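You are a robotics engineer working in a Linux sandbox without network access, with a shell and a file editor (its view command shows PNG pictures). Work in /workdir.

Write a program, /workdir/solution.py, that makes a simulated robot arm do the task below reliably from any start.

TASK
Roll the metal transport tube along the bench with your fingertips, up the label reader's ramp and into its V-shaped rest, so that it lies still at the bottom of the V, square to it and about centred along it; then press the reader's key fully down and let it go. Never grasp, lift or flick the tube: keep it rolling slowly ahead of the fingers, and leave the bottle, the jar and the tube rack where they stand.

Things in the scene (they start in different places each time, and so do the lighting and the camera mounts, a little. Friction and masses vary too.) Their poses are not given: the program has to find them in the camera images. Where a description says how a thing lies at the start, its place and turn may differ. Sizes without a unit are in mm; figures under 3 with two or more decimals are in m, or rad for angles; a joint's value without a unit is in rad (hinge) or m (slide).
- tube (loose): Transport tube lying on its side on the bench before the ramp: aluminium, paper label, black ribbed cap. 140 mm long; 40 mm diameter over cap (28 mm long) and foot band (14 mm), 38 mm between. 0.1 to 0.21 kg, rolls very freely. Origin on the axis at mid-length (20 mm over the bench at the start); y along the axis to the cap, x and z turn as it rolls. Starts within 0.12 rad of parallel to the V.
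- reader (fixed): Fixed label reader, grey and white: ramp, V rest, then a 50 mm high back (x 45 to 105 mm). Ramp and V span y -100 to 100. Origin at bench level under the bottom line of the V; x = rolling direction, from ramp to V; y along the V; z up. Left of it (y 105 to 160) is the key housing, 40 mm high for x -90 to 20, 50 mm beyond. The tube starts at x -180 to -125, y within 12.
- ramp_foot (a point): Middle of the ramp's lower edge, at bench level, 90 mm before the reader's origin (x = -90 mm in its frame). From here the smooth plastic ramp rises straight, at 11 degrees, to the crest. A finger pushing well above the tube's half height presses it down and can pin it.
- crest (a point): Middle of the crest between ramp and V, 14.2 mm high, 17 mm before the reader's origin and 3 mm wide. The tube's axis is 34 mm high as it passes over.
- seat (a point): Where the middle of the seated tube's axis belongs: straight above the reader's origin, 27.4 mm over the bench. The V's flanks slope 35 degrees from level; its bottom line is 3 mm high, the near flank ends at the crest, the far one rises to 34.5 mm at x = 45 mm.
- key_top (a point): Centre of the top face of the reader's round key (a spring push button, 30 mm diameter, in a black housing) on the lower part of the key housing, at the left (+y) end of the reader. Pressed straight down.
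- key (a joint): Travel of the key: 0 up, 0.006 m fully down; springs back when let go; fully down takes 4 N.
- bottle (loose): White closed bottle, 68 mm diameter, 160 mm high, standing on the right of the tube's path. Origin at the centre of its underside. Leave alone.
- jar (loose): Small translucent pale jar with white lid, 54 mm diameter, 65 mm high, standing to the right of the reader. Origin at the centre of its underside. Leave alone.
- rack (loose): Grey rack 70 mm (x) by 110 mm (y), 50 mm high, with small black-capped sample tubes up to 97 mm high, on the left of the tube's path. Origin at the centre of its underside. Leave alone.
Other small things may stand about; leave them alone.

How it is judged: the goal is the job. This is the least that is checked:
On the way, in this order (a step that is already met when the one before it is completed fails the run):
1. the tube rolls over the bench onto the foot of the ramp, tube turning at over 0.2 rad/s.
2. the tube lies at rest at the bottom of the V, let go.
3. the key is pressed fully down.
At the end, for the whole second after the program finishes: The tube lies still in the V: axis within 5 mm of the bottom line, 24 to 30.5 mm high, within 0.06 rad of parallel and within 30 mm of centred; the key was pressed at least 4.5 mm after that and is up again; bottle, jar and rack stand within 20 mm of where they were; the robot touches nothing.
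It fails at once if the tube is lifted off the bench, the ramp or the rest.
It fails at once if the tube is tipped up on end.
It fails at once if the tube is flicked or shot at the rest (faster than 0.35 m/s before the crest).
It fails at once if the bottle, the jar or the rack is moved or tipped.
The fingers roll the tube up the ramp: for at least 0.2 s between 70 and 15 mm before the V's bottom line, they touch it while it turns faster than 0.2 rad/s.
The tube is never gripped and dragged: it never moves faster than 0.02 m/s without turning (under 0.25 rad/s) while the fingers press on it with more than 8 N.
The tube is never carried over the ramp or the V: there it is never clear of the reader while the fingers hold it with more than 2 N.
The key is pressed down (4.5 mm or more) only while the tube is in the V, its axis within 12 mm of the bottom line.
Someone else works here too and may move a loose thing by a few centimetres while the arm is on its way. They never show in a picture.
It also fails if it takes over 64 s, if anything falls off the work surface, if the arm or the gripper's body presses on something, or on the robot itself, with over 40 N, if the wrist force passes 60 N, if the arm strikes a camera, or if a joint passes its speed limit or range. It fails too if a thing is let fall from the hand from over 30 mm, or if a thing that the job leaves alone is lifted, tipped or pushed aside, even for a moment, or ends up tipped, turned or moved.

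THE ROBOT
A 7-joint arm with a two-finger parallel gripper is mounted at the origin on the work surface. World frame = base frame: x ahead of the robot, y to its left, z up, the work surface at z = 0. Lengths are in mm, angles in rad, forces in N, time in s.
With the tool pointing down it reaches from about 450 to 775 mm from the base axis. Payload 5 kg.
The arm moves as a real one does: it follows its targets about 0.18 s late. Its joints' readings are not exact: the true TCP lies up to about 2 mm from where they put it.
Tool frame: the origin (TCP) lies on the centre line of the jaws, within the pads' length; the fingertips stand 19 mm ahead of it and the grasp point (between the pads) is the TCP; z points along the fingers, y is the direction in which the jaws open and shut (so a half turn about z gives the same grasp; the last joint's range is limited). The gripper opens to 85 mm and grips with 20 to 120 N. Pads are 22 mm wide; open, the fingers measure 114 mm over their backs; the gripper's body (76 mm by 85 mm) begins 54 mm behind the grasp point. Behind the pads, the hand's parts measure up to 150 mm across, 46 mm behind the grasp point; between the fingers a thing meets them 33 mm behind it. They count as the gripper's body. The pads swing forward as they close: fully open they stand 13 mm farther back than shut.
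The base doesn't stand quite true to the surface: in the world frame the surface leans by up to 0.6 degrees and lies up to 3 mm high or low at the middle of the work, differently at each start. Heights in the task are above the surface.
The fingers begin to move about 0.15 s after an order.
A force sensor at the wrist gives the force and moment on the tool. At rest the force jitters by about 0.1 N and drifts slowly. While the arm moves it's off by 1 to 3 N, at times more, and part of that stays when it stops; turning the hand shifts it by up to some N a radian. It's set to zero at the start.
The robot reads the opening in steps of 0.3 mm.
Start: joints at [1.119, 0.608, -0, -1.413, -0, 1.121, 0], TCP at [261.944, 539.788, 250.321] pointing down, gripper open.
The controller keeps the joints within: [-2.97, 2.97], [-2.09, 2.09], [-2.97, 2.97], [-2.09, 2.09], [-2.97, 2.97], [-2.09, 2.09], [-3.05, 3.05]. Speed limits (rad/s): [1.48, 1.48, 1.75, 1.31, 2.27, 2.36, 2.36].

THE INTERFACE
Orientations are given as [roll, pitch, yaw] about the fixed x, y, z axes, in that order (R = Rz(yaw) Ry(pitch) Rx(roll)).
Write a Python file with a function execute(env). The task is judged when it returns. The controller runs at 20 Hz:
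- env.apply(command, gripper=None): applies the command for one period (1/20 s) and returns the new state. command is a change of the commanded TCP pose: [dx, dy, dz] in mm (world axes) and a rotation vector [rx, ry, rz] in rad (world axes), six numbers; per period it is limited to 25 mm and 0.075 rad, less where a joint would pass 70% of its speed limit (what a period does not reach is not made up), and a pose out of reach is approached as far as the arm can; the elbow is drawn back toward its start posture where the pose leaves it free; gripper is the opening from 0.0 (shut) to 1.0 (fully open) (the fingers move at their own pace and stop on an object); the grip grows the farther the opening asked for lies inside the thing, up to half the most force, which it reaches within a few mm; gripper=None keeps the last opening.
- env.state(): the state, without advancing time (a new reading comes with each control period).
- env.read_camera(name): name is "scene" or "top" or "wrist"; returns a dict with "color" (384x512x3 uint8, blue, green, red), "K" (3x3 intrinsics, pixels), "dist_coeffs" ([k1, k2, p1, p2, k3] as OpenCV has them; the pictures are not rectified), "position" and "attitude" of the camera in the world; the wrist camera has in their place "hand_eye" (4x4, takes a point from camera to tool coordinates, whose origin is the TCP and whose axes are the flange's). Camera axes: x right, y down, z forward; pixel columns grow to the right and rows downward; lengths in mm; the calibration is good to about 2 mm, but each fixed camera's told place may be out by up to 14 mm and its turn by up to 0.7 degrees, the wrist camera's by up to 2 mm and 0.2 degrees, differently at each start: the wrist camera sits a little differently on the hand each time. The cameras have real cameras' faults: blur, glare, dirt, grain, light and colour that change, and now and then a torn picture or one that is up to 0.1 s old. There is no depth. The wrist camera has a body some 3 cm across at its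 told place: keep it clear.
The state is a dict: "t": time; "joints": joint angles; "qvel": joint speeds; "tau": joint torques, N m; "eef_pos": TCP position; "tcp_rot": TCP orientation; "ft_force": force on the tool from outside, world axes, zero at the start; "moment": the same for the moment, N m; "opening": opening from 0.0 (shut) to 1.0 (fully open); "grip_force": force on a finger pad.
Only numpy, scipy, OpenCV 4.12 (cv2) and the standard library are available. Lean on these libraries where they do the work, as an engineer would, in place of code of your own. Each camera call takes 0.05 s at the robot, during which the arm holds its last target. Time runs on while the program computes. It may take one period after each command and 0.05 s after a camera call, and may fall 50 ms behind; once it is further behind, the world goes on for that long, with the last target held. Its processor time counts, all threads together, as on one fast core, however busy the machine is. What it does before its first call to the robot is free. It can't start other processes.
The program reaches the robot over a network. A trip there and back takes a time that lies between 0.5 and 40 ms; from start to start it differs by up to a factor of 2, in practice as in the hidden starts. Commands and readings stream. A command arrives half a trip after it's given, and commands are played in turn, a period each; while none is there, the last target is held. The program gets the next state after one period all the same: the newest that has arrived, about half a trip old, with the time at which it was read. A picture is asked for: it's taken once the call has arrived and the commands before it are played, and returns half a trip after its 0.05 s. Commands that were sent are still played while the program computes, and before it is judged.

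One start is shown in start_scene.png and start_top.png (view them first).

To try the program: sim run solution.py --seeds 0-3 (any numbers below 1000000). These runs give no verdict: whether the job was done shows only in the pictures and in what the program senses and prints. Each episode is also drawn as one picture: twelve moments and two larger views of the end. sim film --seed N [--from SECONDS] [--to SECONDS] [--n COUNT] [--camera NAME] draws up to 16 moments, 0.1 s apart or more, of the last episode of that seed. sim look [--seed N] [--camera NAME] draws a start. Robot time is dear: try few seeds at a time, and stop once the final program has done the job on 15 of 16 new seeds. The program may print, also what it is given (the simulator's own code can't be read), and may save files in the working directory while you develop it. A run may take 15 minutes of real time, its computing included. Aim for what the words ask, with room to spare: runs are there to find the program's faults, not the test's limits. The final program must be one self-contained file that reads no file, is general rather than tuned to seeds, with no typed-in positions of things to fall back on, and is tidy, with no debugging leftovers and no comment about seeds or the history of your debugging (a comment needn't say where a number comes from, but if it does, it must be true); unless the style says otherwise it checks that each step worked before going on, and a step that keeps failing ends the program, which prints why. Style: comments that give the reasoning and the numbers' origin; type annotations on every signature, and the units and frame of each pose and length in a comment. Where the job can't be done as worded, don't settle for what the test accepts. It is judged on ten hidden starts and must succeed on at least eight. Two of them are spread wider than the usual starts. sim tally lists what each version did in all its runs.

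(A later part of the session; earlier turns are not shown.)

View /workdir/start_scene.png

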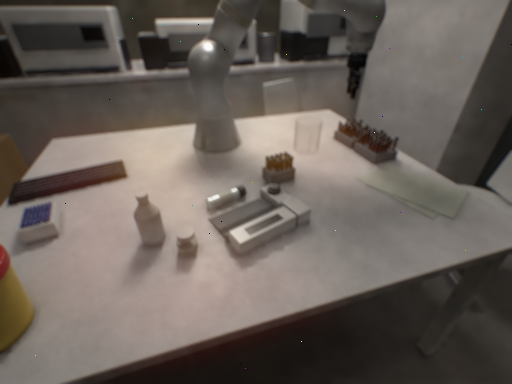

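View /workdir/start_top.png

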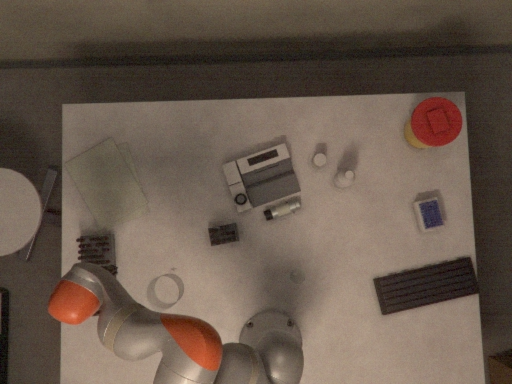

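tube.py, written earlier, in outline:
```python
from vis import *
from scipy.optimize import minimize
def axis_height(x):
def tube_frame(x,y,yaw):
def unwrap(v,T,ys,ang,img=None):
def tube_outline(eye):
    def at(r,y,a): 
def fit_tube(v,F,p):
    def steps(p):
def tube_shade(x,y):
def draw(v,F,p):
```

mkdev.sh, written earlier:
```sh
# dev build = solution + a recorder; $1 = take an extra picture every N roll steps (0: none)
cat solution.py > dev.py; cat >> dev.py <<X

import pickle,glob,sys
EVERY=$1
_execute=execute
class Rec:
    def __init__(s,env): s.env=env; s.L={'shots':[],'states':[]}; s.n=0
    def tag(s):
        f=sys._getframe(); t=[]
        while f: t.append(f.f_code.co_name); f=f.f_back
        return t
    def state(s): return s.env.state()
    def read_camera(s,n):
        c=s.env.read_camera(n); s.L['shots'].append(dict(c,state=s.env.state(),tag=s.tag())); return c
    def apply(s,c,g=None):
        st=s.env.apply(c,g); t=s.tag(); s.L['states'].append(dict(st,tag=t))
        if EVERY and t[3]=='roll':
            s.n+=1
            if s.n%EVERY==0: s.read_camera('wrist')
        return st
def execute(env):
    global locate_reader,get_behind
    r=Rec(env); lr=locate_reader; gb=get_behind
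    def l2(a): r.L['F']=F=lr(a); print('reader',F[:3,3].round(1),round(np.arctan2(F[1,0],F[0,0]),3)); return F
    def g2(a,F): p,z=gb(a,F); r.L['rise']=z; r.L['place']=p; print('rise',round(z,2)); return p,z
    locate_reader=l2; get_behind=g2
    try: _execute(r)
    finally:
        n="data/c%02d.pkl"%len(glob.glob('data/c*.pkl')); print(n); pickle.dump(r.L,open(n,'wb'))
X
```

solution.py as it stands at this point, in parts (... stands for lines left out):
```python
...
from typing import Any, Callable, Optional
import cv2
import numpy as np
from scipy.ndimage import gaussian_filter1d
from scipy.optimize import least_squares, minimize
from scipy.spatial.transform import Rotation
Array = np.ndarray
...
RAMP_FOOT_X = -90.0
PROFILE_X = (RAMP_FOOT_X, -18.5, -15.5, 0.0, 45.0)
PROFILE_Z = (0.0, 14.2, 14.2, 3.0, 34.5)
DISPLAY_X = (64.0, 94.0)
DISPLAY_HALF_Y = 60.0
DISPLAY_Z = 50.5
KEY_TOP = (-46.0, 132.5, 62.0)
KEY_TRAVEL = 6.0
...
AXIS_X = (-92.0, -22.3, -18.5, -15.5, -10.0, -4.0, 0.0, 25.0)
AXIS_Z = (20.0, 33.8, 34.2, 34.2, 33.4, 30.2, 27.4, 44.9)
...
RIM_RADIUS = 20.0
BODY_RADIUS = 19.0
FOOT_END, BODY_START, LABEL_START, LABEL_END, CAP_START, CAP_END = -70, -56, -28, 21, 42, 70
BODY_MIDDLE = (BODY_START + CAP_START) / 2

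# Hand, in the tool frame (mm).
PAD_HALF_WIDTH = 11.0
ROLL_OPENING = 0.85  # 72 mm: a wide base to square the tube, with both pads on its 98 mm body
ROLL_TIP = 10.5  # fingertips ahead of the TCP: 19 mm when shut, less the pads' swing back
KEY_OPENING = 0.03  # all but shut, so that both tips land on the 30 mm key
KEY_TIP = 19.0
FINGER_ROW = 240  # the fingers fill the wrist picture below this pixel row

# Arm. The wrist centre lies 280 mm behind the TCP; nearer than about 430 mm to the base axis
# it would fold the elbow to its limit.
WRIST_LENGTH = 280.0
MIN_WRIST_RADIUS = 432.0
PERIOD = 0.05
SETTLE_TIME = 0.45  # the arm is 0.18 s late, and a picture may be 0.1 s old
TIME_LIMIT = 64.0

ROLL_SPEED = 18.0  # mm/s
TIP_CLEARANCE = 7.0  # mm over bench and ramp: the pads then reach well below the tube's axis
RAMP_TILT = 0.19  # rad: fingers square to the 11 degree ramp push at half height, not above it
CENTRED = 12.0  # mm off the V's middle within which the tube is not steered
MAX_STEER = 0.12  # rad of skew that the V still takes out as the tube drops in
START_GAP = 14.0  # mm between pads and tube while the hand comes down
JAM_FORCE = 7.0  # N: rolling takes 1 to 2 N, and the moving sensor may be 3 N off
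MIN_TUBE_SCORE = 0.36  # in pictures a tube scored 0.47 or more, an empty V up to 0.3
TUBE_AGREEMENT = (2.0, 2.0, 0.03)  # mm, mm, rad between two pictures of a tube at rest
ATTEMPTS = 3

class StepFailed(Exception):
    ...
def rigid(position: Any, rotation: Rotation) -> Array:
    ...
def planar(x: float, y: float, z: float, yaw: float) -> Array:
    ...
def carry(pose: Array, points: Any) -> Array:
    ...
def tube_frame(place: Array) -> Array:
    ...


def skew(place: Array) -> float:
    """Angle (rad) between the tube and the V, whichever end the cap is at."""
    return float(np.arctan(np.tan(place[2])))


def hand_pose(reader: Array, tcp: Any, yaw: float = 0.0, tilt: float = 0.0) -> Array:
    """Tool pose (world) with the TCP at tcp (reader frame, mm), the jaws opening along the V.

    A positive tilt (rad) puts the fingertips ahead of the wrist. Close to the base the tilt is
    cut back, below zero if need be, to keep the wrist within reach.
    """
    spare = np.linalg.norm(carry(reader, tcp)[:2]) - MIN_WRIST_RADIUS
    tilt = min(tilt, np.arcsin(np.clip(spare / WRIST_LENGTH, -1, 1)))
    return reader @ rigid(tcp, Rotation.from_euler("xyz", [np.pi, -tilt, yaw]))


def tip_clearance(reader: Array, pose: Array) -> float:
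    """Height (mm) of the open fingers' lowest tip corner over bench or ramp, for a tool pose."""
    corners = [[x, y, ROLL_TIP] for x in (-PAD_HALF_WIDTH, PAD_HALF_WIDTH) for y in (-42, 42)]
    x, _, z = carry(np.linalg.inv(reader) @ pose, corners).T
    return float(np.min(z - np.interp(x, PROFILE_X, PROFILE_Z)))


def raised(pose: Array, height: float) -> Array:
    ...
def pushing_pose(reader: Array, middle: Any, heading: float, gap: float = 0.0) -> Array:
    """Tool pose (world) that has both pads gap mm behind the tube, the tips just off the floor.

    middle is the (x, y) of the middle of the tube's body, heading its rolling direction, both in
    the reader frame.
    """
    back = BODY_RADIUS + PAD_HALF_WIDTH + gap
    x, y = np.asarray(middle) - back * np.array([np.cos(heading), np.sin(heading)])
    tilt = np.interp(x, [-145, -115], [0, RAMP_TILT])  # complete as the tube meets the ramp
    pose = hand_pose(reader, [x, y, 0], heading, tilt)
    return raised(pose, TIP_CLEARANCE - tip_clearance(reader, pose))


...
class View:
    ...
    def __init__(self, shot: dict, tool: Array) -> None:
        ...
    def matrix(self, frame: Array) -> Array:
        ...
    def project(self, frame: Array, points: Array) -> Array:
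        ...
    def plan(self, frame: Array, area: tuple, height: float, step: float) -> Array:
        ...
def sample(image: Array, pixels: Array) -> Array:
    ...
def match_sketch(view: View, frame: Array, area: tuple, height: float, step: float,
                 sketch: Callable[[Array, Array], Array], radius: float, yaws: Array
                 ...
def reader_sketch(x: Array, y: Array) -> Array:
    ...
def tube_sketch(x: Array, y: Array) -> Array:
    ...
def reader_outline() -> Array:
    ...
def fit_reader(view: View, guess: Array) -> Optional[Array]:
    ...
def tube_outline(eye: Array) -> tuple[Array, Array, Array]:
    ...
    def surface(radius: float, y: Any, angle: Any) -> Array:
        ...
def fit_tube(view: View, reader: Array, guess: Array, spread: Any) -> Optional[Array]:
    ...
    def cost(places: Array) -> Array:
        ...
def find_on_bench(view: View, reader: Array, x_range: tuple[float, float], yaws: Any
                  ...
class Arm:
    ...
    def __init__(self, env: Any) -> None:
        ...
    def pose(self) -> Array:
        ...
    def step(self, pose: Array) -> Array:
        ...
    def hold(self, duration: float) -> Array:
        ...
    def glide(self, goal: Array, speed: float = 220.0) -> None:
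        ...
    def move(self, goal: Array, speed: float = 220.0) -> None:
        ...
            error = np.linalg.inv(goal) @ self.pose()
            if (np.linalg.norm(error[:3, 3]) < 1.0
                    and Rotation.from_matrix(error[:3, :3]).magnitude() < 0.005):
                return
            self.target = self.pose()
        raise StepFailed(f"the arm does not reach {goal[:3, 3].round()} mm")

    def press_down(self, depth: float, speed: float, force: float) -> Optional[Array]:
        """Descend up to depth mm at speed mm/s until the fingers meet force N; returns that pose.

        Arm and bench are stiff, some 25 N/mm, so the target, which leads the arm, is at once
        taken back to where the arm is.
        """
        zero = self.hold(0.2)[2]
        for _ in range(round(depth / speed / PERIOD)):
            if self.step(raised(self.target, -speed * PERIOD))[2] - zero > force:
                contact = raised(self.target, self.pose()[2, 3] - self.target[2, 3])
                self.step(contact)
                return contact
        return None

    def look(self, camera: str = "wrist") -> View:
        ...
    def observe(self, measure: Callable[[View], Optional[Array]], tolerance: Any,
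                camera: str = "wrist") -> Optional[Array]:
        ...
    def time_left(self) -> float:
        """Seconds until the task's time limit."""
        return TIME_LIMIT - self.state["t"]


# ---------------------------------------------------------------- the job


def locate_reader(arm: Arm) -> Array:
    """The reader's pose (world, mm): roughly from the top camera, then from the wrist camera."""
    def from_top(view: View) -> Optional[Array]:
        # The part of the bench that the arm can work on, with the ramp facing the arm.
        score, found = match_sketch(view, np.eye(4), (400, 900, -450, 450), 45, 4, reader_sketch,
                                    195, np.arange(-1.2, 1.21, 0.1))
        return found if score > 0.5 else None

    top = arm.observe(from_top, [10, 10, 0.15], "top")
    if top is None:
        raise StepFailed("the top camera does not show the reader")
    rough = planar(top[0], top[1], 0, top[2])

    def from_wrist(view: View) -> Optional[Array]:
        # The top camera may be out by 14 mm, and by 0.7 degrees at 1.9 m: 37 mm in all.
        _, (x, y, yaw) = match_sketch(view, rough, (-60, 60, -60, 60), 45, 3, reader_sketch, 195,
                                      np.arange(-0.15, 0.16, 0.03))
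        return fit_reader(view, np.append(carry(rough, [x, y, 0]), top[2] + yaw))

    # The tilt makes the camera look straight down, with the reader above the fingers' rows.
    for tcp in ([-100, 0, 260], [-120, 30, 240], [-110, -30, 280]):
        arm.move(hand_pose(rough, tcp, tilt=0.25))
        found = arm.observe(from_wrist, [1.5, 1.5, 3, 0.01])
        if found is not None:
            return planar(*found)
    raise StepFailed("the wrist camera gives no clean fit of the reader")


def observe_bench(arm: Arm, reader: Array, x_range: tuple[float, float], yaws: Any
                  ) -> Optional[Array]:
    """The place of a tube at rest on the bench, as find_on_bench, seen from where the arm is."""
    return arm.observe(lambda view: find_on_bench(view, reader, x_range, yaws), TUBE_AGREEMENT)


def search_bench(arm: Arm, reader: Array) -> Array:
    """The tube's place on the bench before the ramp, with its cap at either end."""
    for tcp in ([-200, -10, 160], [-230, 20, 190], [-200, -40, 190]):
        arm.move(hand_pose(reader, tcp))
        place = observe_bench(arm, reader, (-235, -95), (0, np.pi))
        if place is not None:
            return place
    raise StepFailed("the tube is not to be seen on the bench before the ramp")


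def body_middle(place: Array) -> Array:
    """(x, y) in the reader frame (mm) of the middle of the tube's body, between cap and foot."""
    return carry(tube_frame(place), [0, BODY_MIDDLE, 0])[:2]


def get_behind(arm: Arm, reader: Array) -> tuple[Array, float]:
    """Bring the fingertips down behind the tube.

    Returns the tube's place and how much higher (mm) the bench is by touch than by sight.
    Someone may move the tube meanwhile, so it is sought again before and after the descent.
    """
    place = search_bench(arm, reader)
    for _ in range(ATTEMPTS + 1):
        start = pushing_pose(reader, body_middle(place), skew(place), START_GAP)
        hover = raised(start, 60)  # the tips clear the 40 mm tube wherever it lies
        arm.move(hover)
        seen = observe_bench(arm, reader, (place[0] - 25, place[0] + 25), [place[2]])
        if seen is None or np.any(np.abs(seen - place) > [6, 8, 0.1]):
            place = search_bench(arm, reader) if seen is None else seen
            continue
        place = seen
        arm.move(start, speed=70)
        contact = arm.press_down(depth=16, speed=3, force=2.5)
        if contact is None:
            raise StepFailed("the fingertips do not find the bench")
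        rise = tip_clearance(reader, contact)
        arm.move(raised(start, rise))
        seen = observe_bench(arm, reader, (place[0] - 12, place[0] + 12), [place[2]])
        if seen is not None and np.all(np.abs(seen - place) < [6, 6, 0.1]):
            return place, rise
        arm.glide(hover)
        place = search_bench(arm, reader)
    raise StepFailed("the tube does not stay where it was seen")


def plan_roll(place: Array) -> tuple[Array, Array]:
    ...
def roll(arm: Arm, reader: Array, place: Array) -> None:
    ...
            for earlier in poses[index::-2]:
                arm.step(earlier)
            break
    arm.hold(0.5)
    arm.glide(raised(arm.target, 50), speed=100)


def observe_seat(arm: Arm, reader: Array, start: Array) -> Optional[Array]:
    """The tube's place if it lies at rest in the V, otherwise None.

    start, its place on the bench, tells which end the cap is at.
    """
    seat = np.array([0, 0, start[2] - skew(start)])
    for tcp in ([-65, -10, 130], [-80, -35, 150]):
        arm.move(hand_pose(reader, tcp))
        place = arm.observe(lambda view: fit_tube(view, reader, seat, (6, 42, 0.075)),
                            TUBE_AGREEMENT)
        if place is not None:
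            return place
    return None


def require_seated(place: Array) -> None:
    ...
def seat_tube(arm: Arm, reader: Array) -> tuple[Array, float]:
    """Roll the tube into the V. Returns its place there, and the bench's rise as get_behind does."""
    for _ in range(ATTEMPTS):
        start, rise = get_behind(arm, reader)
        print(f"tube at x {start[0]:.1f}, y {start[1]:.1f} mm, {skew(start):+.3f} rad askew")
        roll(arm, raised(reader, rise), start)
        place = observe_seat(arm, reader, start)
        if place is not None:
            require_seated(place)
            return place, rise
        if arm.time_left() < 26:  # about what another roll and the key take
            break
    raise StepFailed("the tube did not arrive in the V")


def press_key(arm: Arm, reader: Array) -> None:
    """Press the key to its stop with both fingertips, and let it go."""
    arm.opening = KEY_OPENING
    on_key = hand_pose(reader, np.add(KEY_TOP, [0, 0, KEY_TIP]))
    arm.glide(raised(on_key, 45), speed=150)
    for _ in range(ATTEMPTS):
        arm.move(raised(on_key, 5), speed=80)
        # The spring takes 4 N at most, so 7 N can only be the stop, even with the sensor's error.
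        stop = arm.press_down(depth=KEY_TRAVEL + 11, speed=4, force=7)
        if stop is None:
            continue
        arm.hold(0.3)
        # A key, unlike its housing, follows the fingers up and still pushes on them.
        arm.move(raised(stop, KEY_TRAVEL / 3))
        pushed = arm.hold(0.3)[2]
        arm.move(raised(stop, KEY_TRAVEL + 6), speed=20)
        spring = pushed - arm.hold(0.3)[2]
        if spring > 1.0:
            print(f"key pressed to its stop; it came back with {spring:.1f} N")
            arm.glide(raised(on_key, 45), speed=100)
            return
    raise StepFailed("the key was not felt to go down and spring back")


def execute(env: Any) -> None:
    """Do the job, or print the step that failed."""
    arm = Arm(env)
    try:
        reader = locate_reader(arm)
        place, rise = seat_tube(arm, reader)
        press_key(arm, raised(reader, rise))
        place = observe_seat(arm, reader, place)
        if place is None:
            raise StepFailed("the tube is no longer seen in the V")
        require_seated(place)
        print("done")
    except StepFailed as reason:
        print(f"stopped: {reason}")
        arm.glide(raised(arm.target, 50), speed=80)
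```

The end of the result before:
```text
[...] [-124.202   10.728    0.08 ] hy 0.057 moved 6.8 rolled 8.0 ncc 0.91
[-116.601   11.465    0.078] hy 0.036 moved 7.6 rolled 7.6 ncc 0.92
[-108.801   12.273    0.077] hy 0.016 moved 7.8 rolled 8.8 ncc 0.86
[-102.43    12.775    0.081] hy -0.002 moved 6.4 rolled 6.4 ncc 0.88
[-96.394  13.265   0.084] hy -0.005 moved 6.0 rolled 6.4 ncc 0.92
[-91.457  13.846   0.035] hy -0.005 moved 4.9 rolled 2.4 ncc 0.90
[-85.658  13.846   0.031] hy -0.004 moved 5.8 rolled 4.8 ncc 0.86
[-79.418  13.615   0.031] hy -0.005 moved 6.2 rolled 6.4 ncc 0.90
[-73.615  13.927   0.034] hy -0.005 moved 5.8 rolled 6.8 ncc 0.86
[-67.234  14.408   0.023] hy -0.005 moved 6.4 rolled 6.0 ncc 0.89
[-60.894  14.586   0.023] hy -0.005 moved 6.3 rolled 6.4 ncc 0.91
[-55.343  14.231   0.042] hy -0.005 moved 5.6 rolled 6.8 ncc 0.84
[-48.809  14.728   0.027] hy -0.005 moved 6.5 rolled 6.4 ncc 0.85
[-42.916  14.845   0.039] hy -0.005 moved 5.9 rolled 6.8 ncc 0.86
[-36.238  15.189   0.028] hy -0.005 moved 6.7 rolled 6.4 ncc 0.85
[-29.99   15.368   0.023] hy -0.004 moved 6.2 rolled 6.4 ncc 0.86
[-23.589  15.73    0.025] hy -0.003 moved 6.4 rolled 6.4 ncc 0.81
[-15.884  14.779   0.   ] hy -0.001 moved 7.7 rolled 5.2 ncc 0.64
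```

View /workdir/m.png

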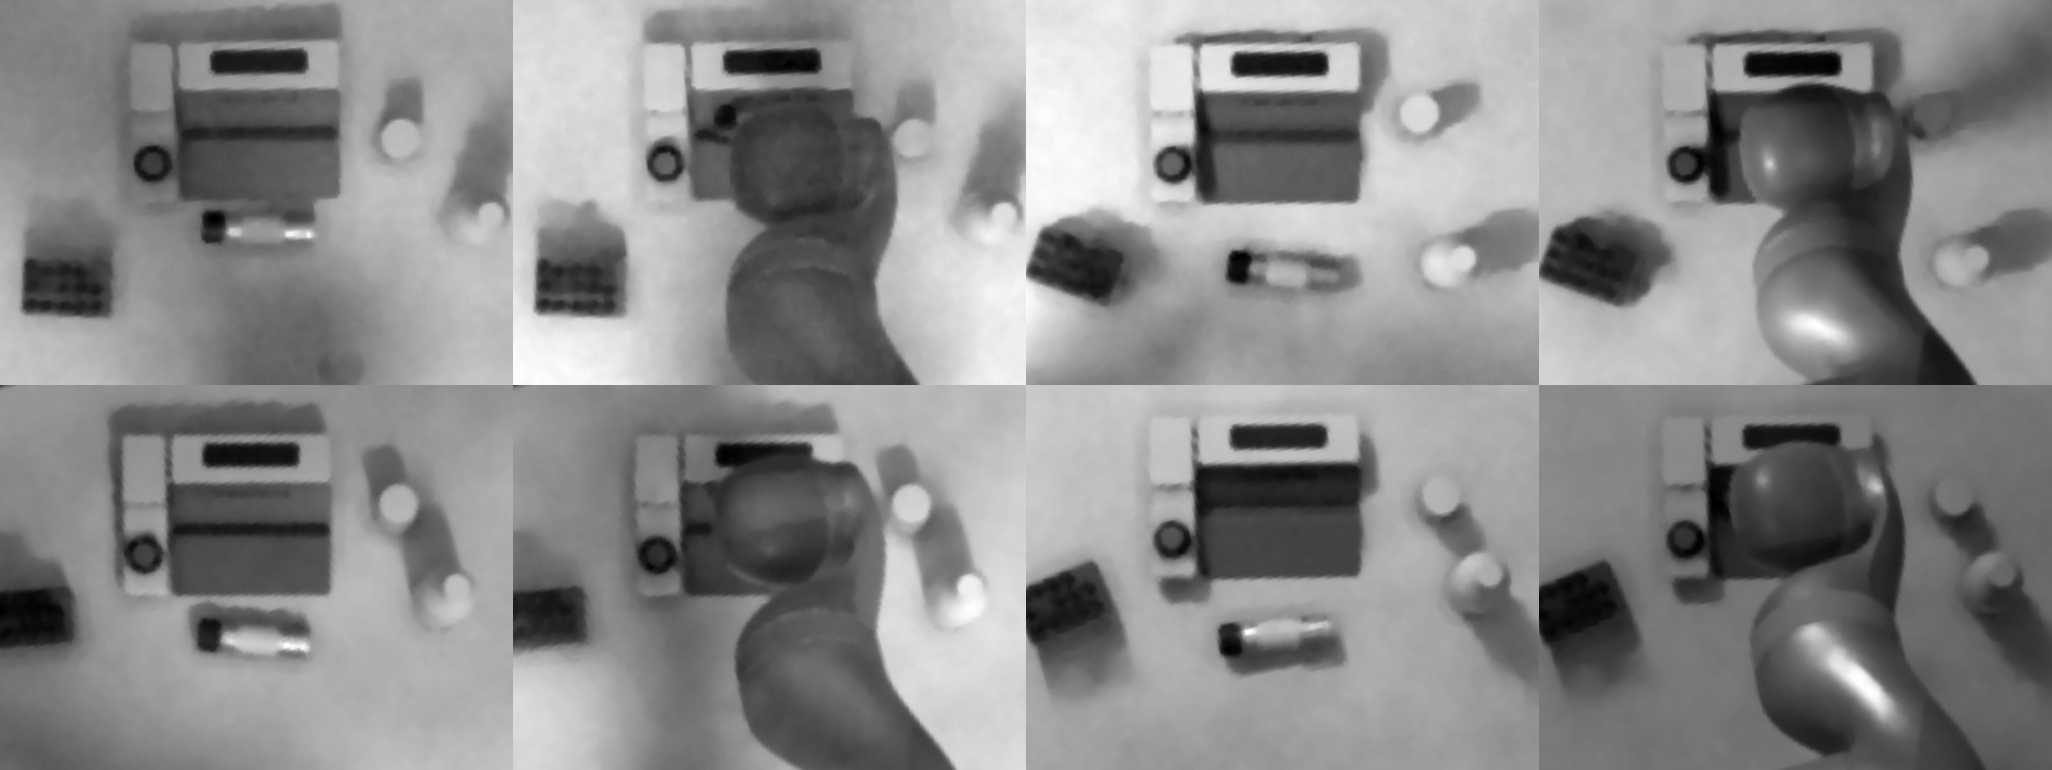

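```bash
cd /workdir; python3 - <<'E'
s=open('solution.py').read()
def rep(a,b):
    global s
    assert s.count(a)==1,a
    s=s.replace(a,b)
def between(a,b,new):
    global s
    i=s.index(a); j=s.index(b,i); s=s[:i]+new+s[j:]
rep("FINGER_ROW = 240  # the fingers fill the wrist picture below this pixel row\n","")
between("# Arm. The wrist centre","PERIOD =",'''# Arm (mm). These link lengths reproduce the start pose. With 420 mm upper arm and 400 mm forearm
# the elbow meets its limit when the wrist centre is 412 mm from the shoulder; 20 mm are kept spare.
SHOULDER_HEIGHT = 360.0
WRIST_TO_TCP = 280.0
MIN_SHOULDER_TO_WRIST = 432.0
''')
between("def hand_pose","def tip_clearance",'''def hand_pose(reader: Array, aim: Any, standoff: float = 0.0, yaw: float = 0.0, tilt: float = 0.0
              ) -> Array:
    """Tool pose (world) that points at aim (reader frame, mm) with the TCP standoff mm before it.

    At zero yaw (rad) the jaws open along the V and the wrist camera leads. A positive tilt (rad)
    puts the fingertips ahead of the wrist. Close to the base the tilt is cut back, below zero if
    need be, to keep the wrist within reach.
    """
    x, y, z = carry(reader, aim)
    lever = WRIST_TO_TCP + standoff
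    nearest = np.sqrt(MIN_SHOULDER_TO_WRIST ** 2 - (z + lever - SHOULDER_HEIGHT) ** 2)
    tilt = min(tilt, np.arcsin(np.clip((np.hypot(x, y) - nearest) / lever, -1, 1)))
    pointing = rigid(aim, Rotation.from_euler("xyz", [np.pi, -tilt, yaw]))
    return reader @ pointing @ planar(0, 0, -standoff, 0)


''')
rep("hand_pose(reader, [x, y, 0], heading, tilt)","hand_pose(reader, [x, y, RIM_RADIUS], yaw=heading, tilt=tilt)")
rep('''    # The tilt makes the camera look straight down, with the reader above the fingers' rows.
    for tcp in ([-100, 0, 260], [-120, 30, 240], [-110, -30, 280]):
        arm.move(hand_pose(rough, tcp, tilt=0.25))''','''    # The tilt makes the camera look nearly straight down, with the reader clear of the fingers.
    # Here and below, the further viewpoints are for when glare or dirt spoils the first.
    for aim, standoff in (([-30, 0, 0], 280), ([-10, 40, 0], 310), ([-40, -30, 0], 250)):
        arm.move(hand_pose(rough, aim, standoff, tilt=0.25))''')
rep('''    for tcp in ([-200, -10, 160], [-230, 20, 190], [-200, -40, 190]):
        arm.move(hand_pose(reader, tcp))''','''    for aim, standoff in (([-200, -10, 0], 160), ([-230, 20, 0], 190), ([-200, -40, 0], 190)):
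        arm.move(hand_pose(reader, aim, standoff))''')
rep('''    for tcp in ([-65, -10, 130], [-80, -35, 150]):
        arm.move(hand_pose(reader, tcp))''','''    for aim, standoff in (([-65, -10, 0], 130), ([-80, -35, 0], 150)):
        arm.move(hand_pose(reader, aim, standoff))''')
rep("on_key = hand_pose(reader, np.add(KEY_TOP, [0, 0, KEY_TIP]))\n    arm.glide(raised(on_key, 45), speed=150)","on_key = hand_pose(reader, KEY_TOP, KEY_TIP)\n    arm.move(raised(on_key, 45), speed=150)")
rep("MAX_STEER = 0.12","MAX_STEER = 0.2")
open('solution.py','w').write(s)
E
python3 - <<'E'
import pickle,itertools
for n in ('03','06'):
    L=pickle.load(open(f'/workdir/data/c{n}.pkl','rb'))
    for k,g in itertools.groupby(L['states'],key=lambda s:tuple(t for t in s['tag'][3:] if t in('glide','hold','move','press_down','observe','roll','locate_reader','search_bench','get_behind','observe_seat','press_key'))):
        g=list(g); print('%.1f-%.1f'%(g[0]['t'],g[-1]['t']),'<'.join(k),end=' | ')
    print('\n')
E
bash mkdev.sh 10; sed -i 's/^    steer = np.clip.*/    steer = -MAX_STEER * np.sign(miss)/' dev.py; sim run dev.py --seeds 5; sim run dev.py --seeds 7;  python3 an.py 07 08
```

```text
0.2-0.3 hold<observe<locate_reader | 0.5-3.2 glide<move<locate_reader | 3.3-3.7 hold<move<locate_reader | 3.7-4.3 move<locate_reader | 4.4-4.5 hold<observe<locate_reader | 4.6-5.2 glide<move<search_bench<get_behind | 5.3-5.7 hold<move<search_bench<get_behind | 5.8-6.0 hold<observe<search_bench<get_behind | 6.1-6.5 glide<move<get_behind | 6.5-6.9 hold<move<get_behind | 7.1-7.2 hold<observe<get_behind | 7.3-8.1 glide<move<get_behind | 8.1-8.5 hold<move<get_behind | 8.6-8.7 hold<press_down<get_behind | 8.8-11.1 press_down<get_behind | 11.1-11.4 glide<move<get_behind | 11.4-11.8 hold<move<get_behind | 12.0-12.1 hold<observe<get_behind | 12.3-12.5 glide<roll | 12.6-12.7 hold<roll | 12.8-21.4 roll | 21.5-21.9 hold<roll | 22.0-22.4 glide<roll | 22.5-22.7 glide<move<observe_seat | 22.8-23.2 hold<move<observe_seat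 | 23.2-23.2 move<observe_seat | 23.3-23.5 glide<move<observe_seat | 23.6-24.0 hold<move<observe_seat | 24.3-24.4 hold<observe<observe_seat | 24.6-25.5 glide<press_key | 25.5-26.0 glide<move<press_key | 26.0-26.4 hold<move<press_key | 26.5-26.6 hold<press_down<press_key | 26.7-29.8 press_down<press_key | 29.8-30.1 hold<press_key | 30.1-30.4 glide<move<press_key | 30.4-30.8 hold<move<press_key | 30.9-31.1 hold<press_key | 31.2-31.6 glide<move<press_key | 31.7-32.1 hold<move<press_key | 32.1-32.4 hold<press_key | 32.4-32.8 glide<press_key | 32.8-33.4 glide<move<observe_seat | 33.5-33.9 hold<move<observe_seat | 34.1-34.2 hold<observe<observe_seat | 

0.3-0.4 hold<observe<locate_reader | 0.6-3.4 glide<move<locate_reader | 3.4-3.8 hold<move<locate_reader | 3.9-7.8 move<locate_reader | 7.9-8.0 hold<observe<locate_reader | 8.2-8.8 glide<move<search_bench<get_behind | 8.9-9.3 hold<move<search_bench<get_behind | 9.4-9.5 hold<observe<search_bench<get_behind | 9.7-10.0 glide<move<get_behind | 10.1-10.5 hold<move<get_behind | 10.6-10.7 hold<observe<get_behind | 10.9-11.7 glide<move<get_behind | 11.8-12.2 hold<move<get_behind | 12.2-12.3 hold<press_down<get_behind | 12.4-14.1 press_down<get_behind | 14.2-14.4 glide<move<get_behind | 14.4-14.8 hold<move<get_behind | 15.0-15.1 hold<observe<get_behind | 15.3-15.5 glide<roll | 15.6-15.7 hold<roll | 15.8-26.8 roll | 26.8-27.3 hold<roll | 27.3-27.8 glide<roll | 27.8-28.1 glide<move<observe_seat | 28.1-28.5 hold<move<observe_seat | 28.6-28.6 move<observe_seat | 28.8-28.9 hold<observe<observe_seat | 29.0-29.9 glide<press_key | 30.0-30.4 glide<move<press_key | 30.5-30.9 hold<move<press_key | 30.9-31.1 hold<press_down<press_key | 31.1-33.8 press_down<press_key | 33.9-34.1 hold<press_key | 34.2-34.4 glide<move<press_key | 34.5-34.9 hold<move<press_key | 34.9-35.2 hold<press_key | 35.2-35.7 glide<move<press_key | 35.7-36.1 hold<move<press_key | 36.2-36.4 hold<press_key | 36.5-36.8 glide<press_key | 36.9-37.5 glide<move<observe_seat | 37.5-37.9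 hold<move<observe_seat | 38.1-38.2 hold<observe<observe_seat | 

seed 5: ran (38.4 s, 0.81 s of it while the program computed)
  peaks (forces smoothed over 0.04 s; joint_speed as a share of its limit): {'wrist_N': 15.1, 'joint_speed': 0.5}
  printed:
    reader [603.5 -14.4  -5.9] -0.159
    rise 3.66
    tube at x -178.1, y -6.0 mm, -0.111 rad askew
    tube seated: +0.1 mm across, +1.7 mm along, -0.006 rad askew
    key pressed to its stop; it came back with 3.0 N
    tube seated: +0.2 mm across, +1.5 mm along, -0.006 rad askew
    done
    data/c07.pkl
seed 5 drawn, picture: /workdir/pics/film_14_5.png
1 run
seed 7: ran (39.27 s, 0.82 s of it while the program computed)
  peaks (forces smoothed over 0.04 s; joint_speed as a share of its limit): {'wrist_N': 14.37, 'joint_speed': 0.35}
  printed:
    reader [661.7 -16.5  -2.6] -0.194
    stopped: the tube does not stay where it was seen
    data/c08.pkl
seed 7 drawn, picture: /workdir/pics/film_15_7.png
1 run
== 07 min q4 -2.052
[-158.434   -7.581   -0.122] hy -0.111 moved 9.0 rolled 9.6 ncc 0.56
[-149.598   -8.344   -0.124] hy -0.111 moved 8.8 rolled 9.2 ncc 0.57
[-140.46    -9.266   -0.122] hy -0.111 moved 9.1 rolled 9.2 ncc 0.66
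[-131.344  -10.078   -0.124] hy -0.111 moved 9.1 rolled 9.2 ncc 0.62
[-120.099  -11.006   -0.101] hy -0.037 moved 11.2 rolled 12.4 ncc 0.57
[-114.481  -12.521    0.047] hy 0.070 moved 5.6 rolled -2.4 ncc 0.20
[-100.269  -13.801    0.213] hy 0.177 moved 14.2 rolled -4.8 ncc 0.45
[-92.029 -15.263   0.259] hy 0.200 moved 8.2 rolled 4.8 ncc 0.69
[-82.485 -12.674   0.147] hy 0.200 moved 9.5 rolled 9.6 ncc 0.12
[-78.827 -11.635   0.167] hy 0.200 moved 3.7 rolled 2.8 ncc 0.60
[-71.416  -9.941   0.194] hy 0.200 moved 7.4 rolled 6.4 ncc 0.86
[-62.954  -8.002   0.189] hy 0.200 moved 8.5 rolled 9.6 ncc 0.86
[-53.966  -6.099   0.194] hy 0.200 moved 9.0 rolled 9.2 ncc 0.85
[-44.971  -4.046   0.197] hy 0.200 moved 9.0 rolled 9.6 ncc 0.87
[-35.897  -2.112   0.196] hy 0.200 moved 9.1 rolled 9.6 ncc 0.87
[-25.299  -0.338   0.182] hy 0.150 moved 10.6 rolled 11.6 ncc 0.84
[-13.394   0.988   0.137] hy 0.059 moved 11.9 rolled 12.8 ncc 0.77
== 08 min q4 -1.955
```

```bash
cd /workdir; cat > t6.py <<'E'
import solution
from solution import *
from tube import sheet
import pickle,sys
np.set_printoptions(precision=3,suppress=True,linewidth=170)
P=lambda st:rigid(st['eef_pos'],Rotation.from_euler('xyz',st['tcp_rot']))
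V=lambda s:View(s,P(s['state']))
SC=[]; _m=solution.minimize
def mm(*a,**k): r=_m(*a,**k); SC.append((-r.fun,r.x)); return r
solution.minimize=mm
def draw(s,v,F,p):
    T=F@tube_frame(p); o=tube_outline(carry(np.linalg.inv(T),v.pose[:3,3]))[0].mean(1); im=cv2.undistort(s['color'],s['K'],s['dist_coeffs'])
    for q in v.project(T,o).reshape(-1,2): cv2.circle(im,tuple(np.round(q).astype(int)),1,(0,0,255),-1)
    return im
L=pickle.load(open(f'data/c{sys.argv[1]}.pkl','rb')); F=L['F']; ims=[]
for s in L['shots']:
    t=s['tag']
    if 'get_behind' not in t: continue
    v=V(s); SC.clear(); h=carry(np.linalg.inv(F),s['state']['eef_pos'])
    if 'search_bench' in t: p=place=find_on_bench(v,F,(-235,-95),(0,np.pi))
    else: w=25 if h[2]>50 else 12; p=find_on_bench(v,F,(place[0]-w,place[0]+w),[place[2]])
    sc,q=max(SC,key=lambda a:a[0]); print(round(s['state']['t'],1),h,q,round(sc,2)); ims.append(draw(s,v,F,q))
sheet(ims[:12])
E
python3 t6.py 08
```

View /workdir/m.png

```text
9.4 [-199.861   -9.99   160.134] [-163.378    6.69     0.079] 0.59
9.7 [-199.988   -9.996  160.016] [-163.207    6.702    0.078] 0.59
10.6 [-206.591   -3.771   77.73 ] [-163.172    6.682    0.078] 0.6
10.8 [-206.612   -3.732   77.527] [-163.129    6.618    0.078] 0.59
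14.8 [-206.604   -3.731   20.251] [-177.313    7.791   -0.119] 0.39
15.0 [-206.608   -3.73    20.274] [-176.187    7.765   -0.132] 0.39
15.2 [-206.608   -3.725   20.278] [-176.234    7.746   -0.132] 0.4
16.4 [-199.997   -9.968  159.783] [-163.296    6.679    0.078] 0.58
16.6 [-200.006   -9.983  159.98 ] [-163.277    6.67     0.078] 0.58
17.6 [-206.595   -3.771   77.712] [-163.171    6.698    0.078] 0.6
17.8 [-206.606   -3.736   77.528] [-163.125    6.645    0.078] 0.6
21.7 [-206.604   -3.737   20.249] [-176.224    7.719   -0.133] 0.39
22.0 [-206.61    -3.737   20.275] [-177.339    7.752   -0.119] 0.39
23.2 [-199.994   -9.98   159.767] [-163.288    6.648    0.078] 0.58
23.5 [-200.003   -9.996  159.985] [-163.224    6.628    0.078] 0.58
24.4 [-206.561   -3.804   77.712] [-163.146    6.714    0.078] 0.6
24.6 [-206.583   -3.778   77.524] [-163.102    6.682    0.078] 0.6
28.6 [-206.581   -3.771   20.252] [-176.359    7.811   -0.13 ] 0.39
28.8 [-206.581   -3.776   20.279] [-176.19     7.86    -0.132] 0.39
30.1 [-199.999   -9.946  159.766] [-163.292    6.677    0.078] 0.58
30.4 [-200.003   -9.995  159.988] [-163.283    6.69     0.079] 0.59
31.3 [-206.594   -3.762   77.729] [-163.186    6.755    0.078] 0.6
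31.5 [-206.607   -3.731   77.528] [-163.14     6.695    0.078] 0.59
35.5 [-206.607   -3.736   20.253] [-176.168    7.859   -0.131] 0.39
35.8 [-206.608   -3.73    20.28 ] [-176.191    7.879   -0.131] 0.39
37.0 [-199.998   -9.977  159.785] [-163.321    6.65     0.078] 0.58
37.3 [-200.006   -9.967  159.989] [-163.266    6.689    0.078] 0.58
```

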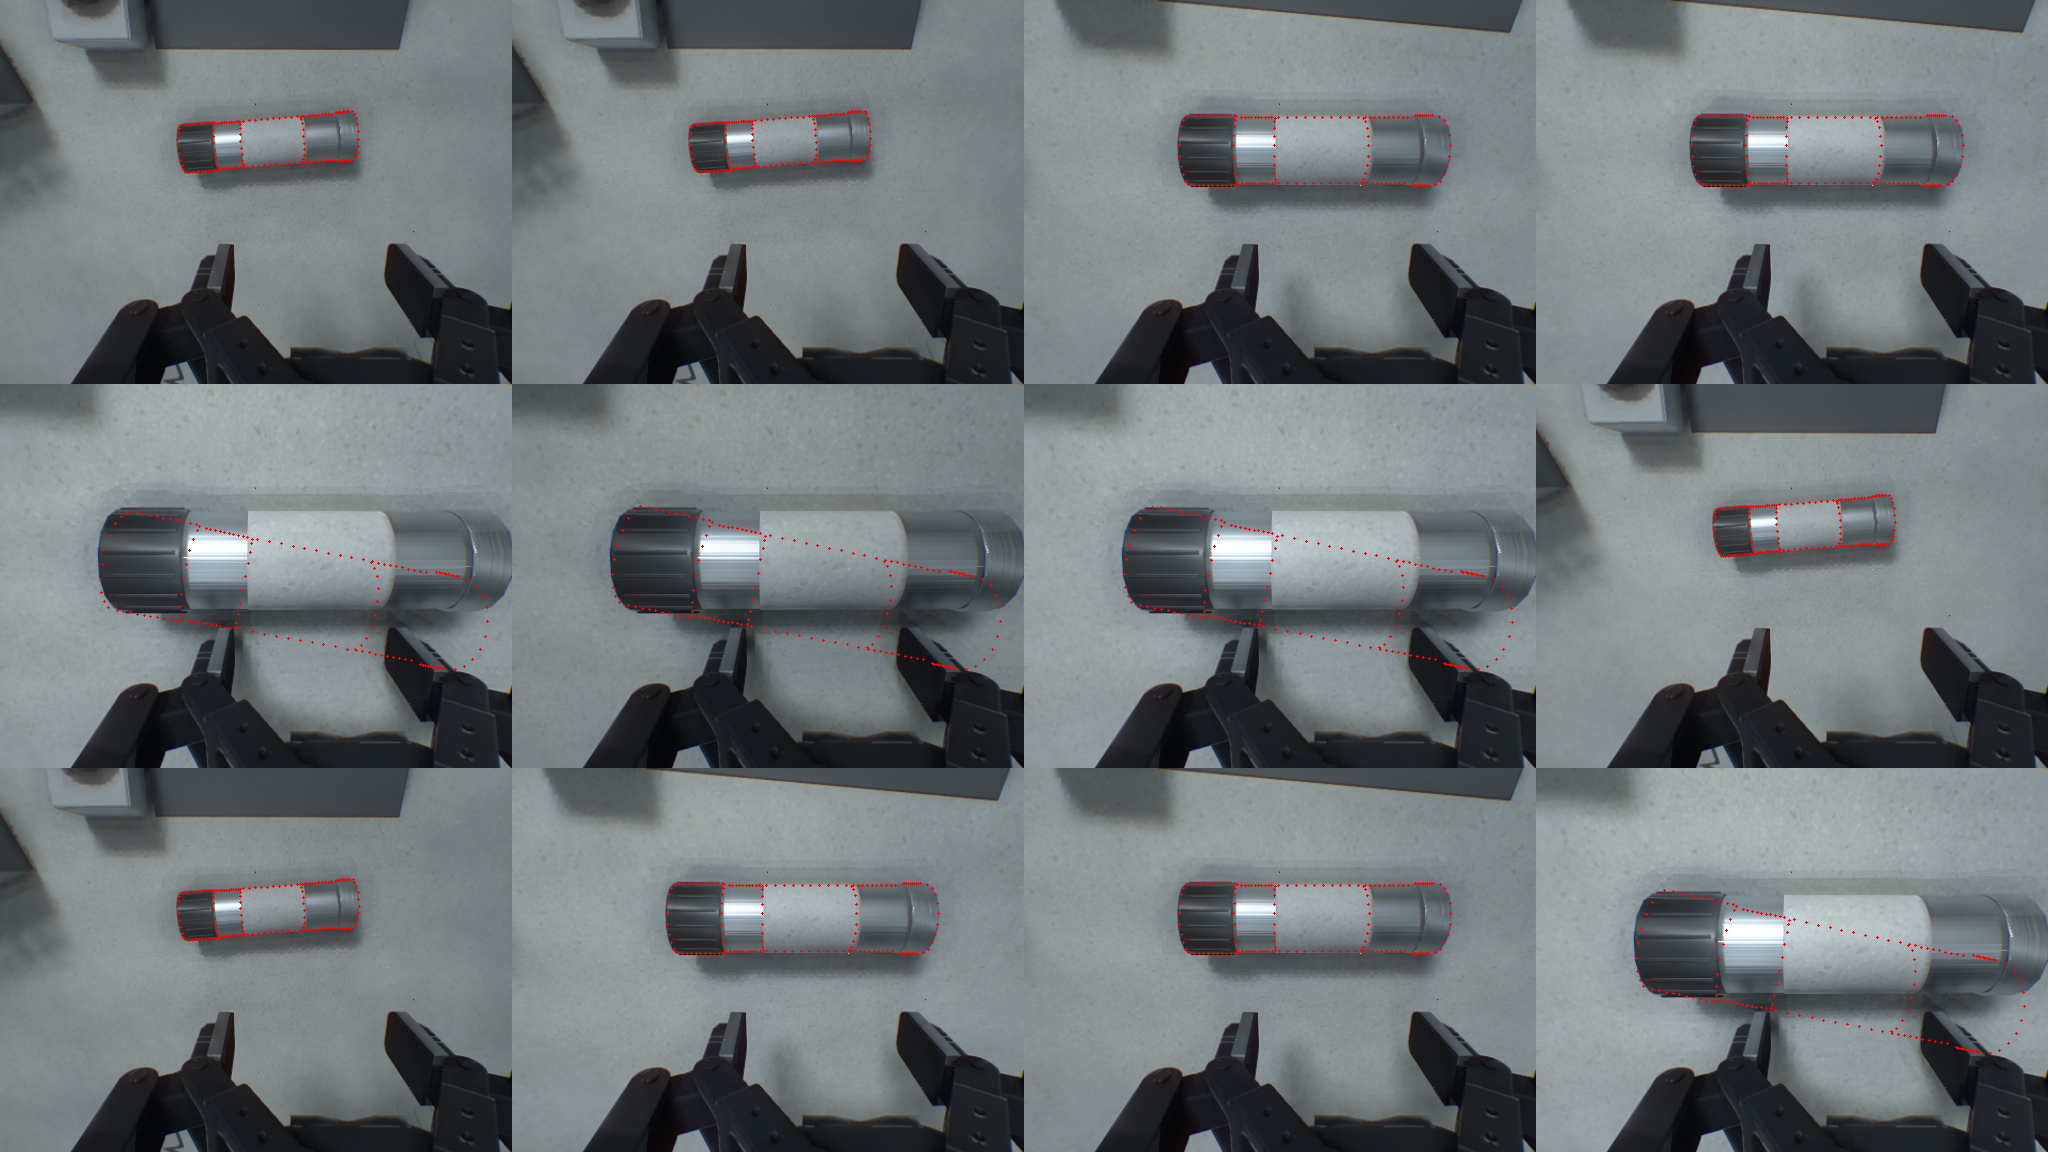

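```bash
cd /workdir; cat > t7.py <<'E'
import solution
from solution import *
import pickle,sys
np.set_printoptions(precision=2,suppress=True,linewidth=170)
P=lambda st:rigid(st['eef_pos'],Rotation.from_euler('xyz',st['tcp_rot']))
V=lambda s:View(s,P(s['state']))
SC=[]; _m=solution.minimize
def mm(*a,**k): r=_m(*a,**k); SC.append(-r.fun); return r
solution.minimize=mm; solution.MIN_TUBE_SCORE=0
zs=np.arange(-3,10,1.5)
for n in range(8):
    L=pickle.load(open(f'data/c{n:02d}.pkl','rb')); F=L['F']
    S=[s for s in L['shots'] if 'get_behind' in s['tag']]; out=[]
    for s in S[0],S[2],S[-1]:
        v=V(s); sc=[]
        for z in zs: SC.clear(); fit_tube(v,raised(F,z),L['place'],(3,3,.025)); sc.append(max(SC))
        out.append((float(zs[np.argmax(sc)]),round(float(max(sc)),2)))
    print(n,round(F[2,3],1),round(L['rise'],1),out)
E
python3 t7.py
```

```text
0 -1.8 3.7 [(6.0, 0.54), (3.0, 0.54), (4.5, 0.57)]
1 -4.5 4.6 [(1.5, 0.63), (3.0, 0.69), (3.0, 0.65)]
2 -5.6 0.2 [(4.5, 0.72), (3.0, 0.72), (3.0, 0.66)]
3 1.4 0.7 [(1.5, 0.49), (1.5, 0.49), (3.0, 0.55)]
4 -5.8 3.4 [(1.5, 0.73), (1.5, 0.77), (1.5, 0.75)]
5 -2.8 5.3 [(7.5, 0.51), (1.5, 0.53), (1.5, 0.62)]
6 -2.4 2.5 [(4.5, 0.61), (1.5, 0.61), (4.5, 0.62)]
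7 -5.9 3.7 [(1.5, 0.73), (1.5, 0.76), (4.5, 0.74)]
```

```bash
cd /workdir; cat > t8.py <<'E'
import solution
from solution import *
import pickle
np.set_printoptions(precision=2,suppress=True,linewidth=170)
P=lambda st:rigid(st['eef_pos'],Rotation.from_euler('xyz',st['tcp_rot']))
V=lambda s:View(s,P(s['state']))
D=[]
for n in range(9):
    L=pickle.load(open(f'data/c{n:02d}.pkl','rb')); F=L['F']
    D.append((V([s for s in L['shots'] if 'locate_reader' in s['tag']][-1]),np.r_[F[:3,3],np.arctan2(F[1,0],F[0,0])]))
R=[]; _l=solution.least_squares
def ll(*a,**k): r=_l(*a,**k); R.append(r); return r
solution.least_squares=ll
for x,w,z in [((64,94),60,50.5),((63,93),60,50.5),((63,93),60,51),((63,93),59.5,50.5),((62.5,92.5),59.5,50.5),((63,93),60,52),((64,94),60,52),((62,92),60,51)]:
    solution.DISPLAY_X,solution.DISPLAY_HALF_Y,solution.DISPLAY_Z=x,w,z
    d=[];c=[];fr=[]
    for v,p in D: q=fit_reader(v,p); d.append(R[-1].x-p); c.append(R[-1].cost); fr.append(np.mean(abs(R[-1].fun)<1))
    print(x,w,z,np.mean(d,0),round(np.mean(c),2),min(fr))
E
python3 t8.py
```

```text
(64, 94) 60 50.5 [-0.  0.  0.  0.] 2.57 0.8303571428571429
(63, 93) 60 50.5 [ 0.26  0.12  1.79 -0.  ] 3.66 0.7857142857142857
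(63, 93) 60 51 [ 0.24  0.17  1.41 -0.  ] 3.82 0.7589285714285714
(63, 93) 59.5 50.5 [0.19 0.12 2.26 0.  ] 3.19 0.8035714285714286
(62.5, 92.5) 59.5 50.5 [0.33 0.17 3.14 0.  ] 3.0 0.8571428571428571
(63, 93) 60 52 [ 0.17  0.09  0.53 -0.  ] 3.89 0.7589285714285714
(64, 94) 60 52 [-0.1   0.02 -1.25  0.  ] 2.58 0.8303571428571429
(62, 92) 60 51 [0.36 0.11 2.81 0.  ] 6.44 0.6517857142857143
```

```bash
cd /workdir; cat >> t8.py <<'E'
solution.DISPLAY_X,solution.DISPLAY_HALF_Y,solution.DISPLAY_Z=(62.5,92.5),59.5,50.5
ims=[]
for v,p in D:
    q=fit_reader(v,p); g=np.split(R[-1].fun,np.cumsum([24,24,12,12])); print([(round(float(np.median(a)),2),round(float(np.mean(abs(a)<1)),2)) for a in g])
    im=cv2.cvtColor(v.grey.astype(np.uint8),cv2.COLOR_GRAY2BGR)
    for a,r in zip(v.project(planar(*R[-1].x),reader_outline()[:,0]),R[-1].fun): cv2.circle(im,tuple(np.round(a).astype(int)),1,(0,0,255) if abs(r)>1 else (0,255,0),-1)
    ims.append(im)
from tube import sheet; sheet(ims,3)
E
python3 t8.py | tail -9
```

View /workdir/m.png

```text
[(0.51, 1.0), (0.24, 1.0), (-0.02, 1.0), (0.01, 1.0), (-0.03, 1.0)]
[(0.24, 1.0), (0.24, 1.0), (-0.01, 1.0), (-0.01, 1.0), (-0.03, 1.0)]
[(-0.01, 1.0), (0.01, 1.0), (-0.19, 1.0), (-0.07, 1.0), (-0.01, 1.0)]
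[(0.11, 1.0), (1.28, 0.33), (0.34, 1.0), (0.29, 1.0), (-0.13, 1.0)]
[(0.25, 1.0), (0.25, 1.0), (0.01, 1.0), (-0.02, 1.0), (-0.02, 1.0)]
[(0.24, 1.0), (0.26, 1.0), (-0.01, 1.0), (0.01, 1.0), (-0.02, 1.0)]
[(0.26, 1.0), (0.24, 1.0), (-0.1, 1.0), (-0.16, 1.0), (0.0, 1.0)]
[(0.25, 1.0), (0.24, 1.0), (-0.01, 1.0), (-0.01, 1.0), (-0.02, 1.0)]
[(0.27, 1.0), (0.22, 1.0), (-0.01, 1.0), (-0.01, 1.0), (0.0, 1.0)]
```

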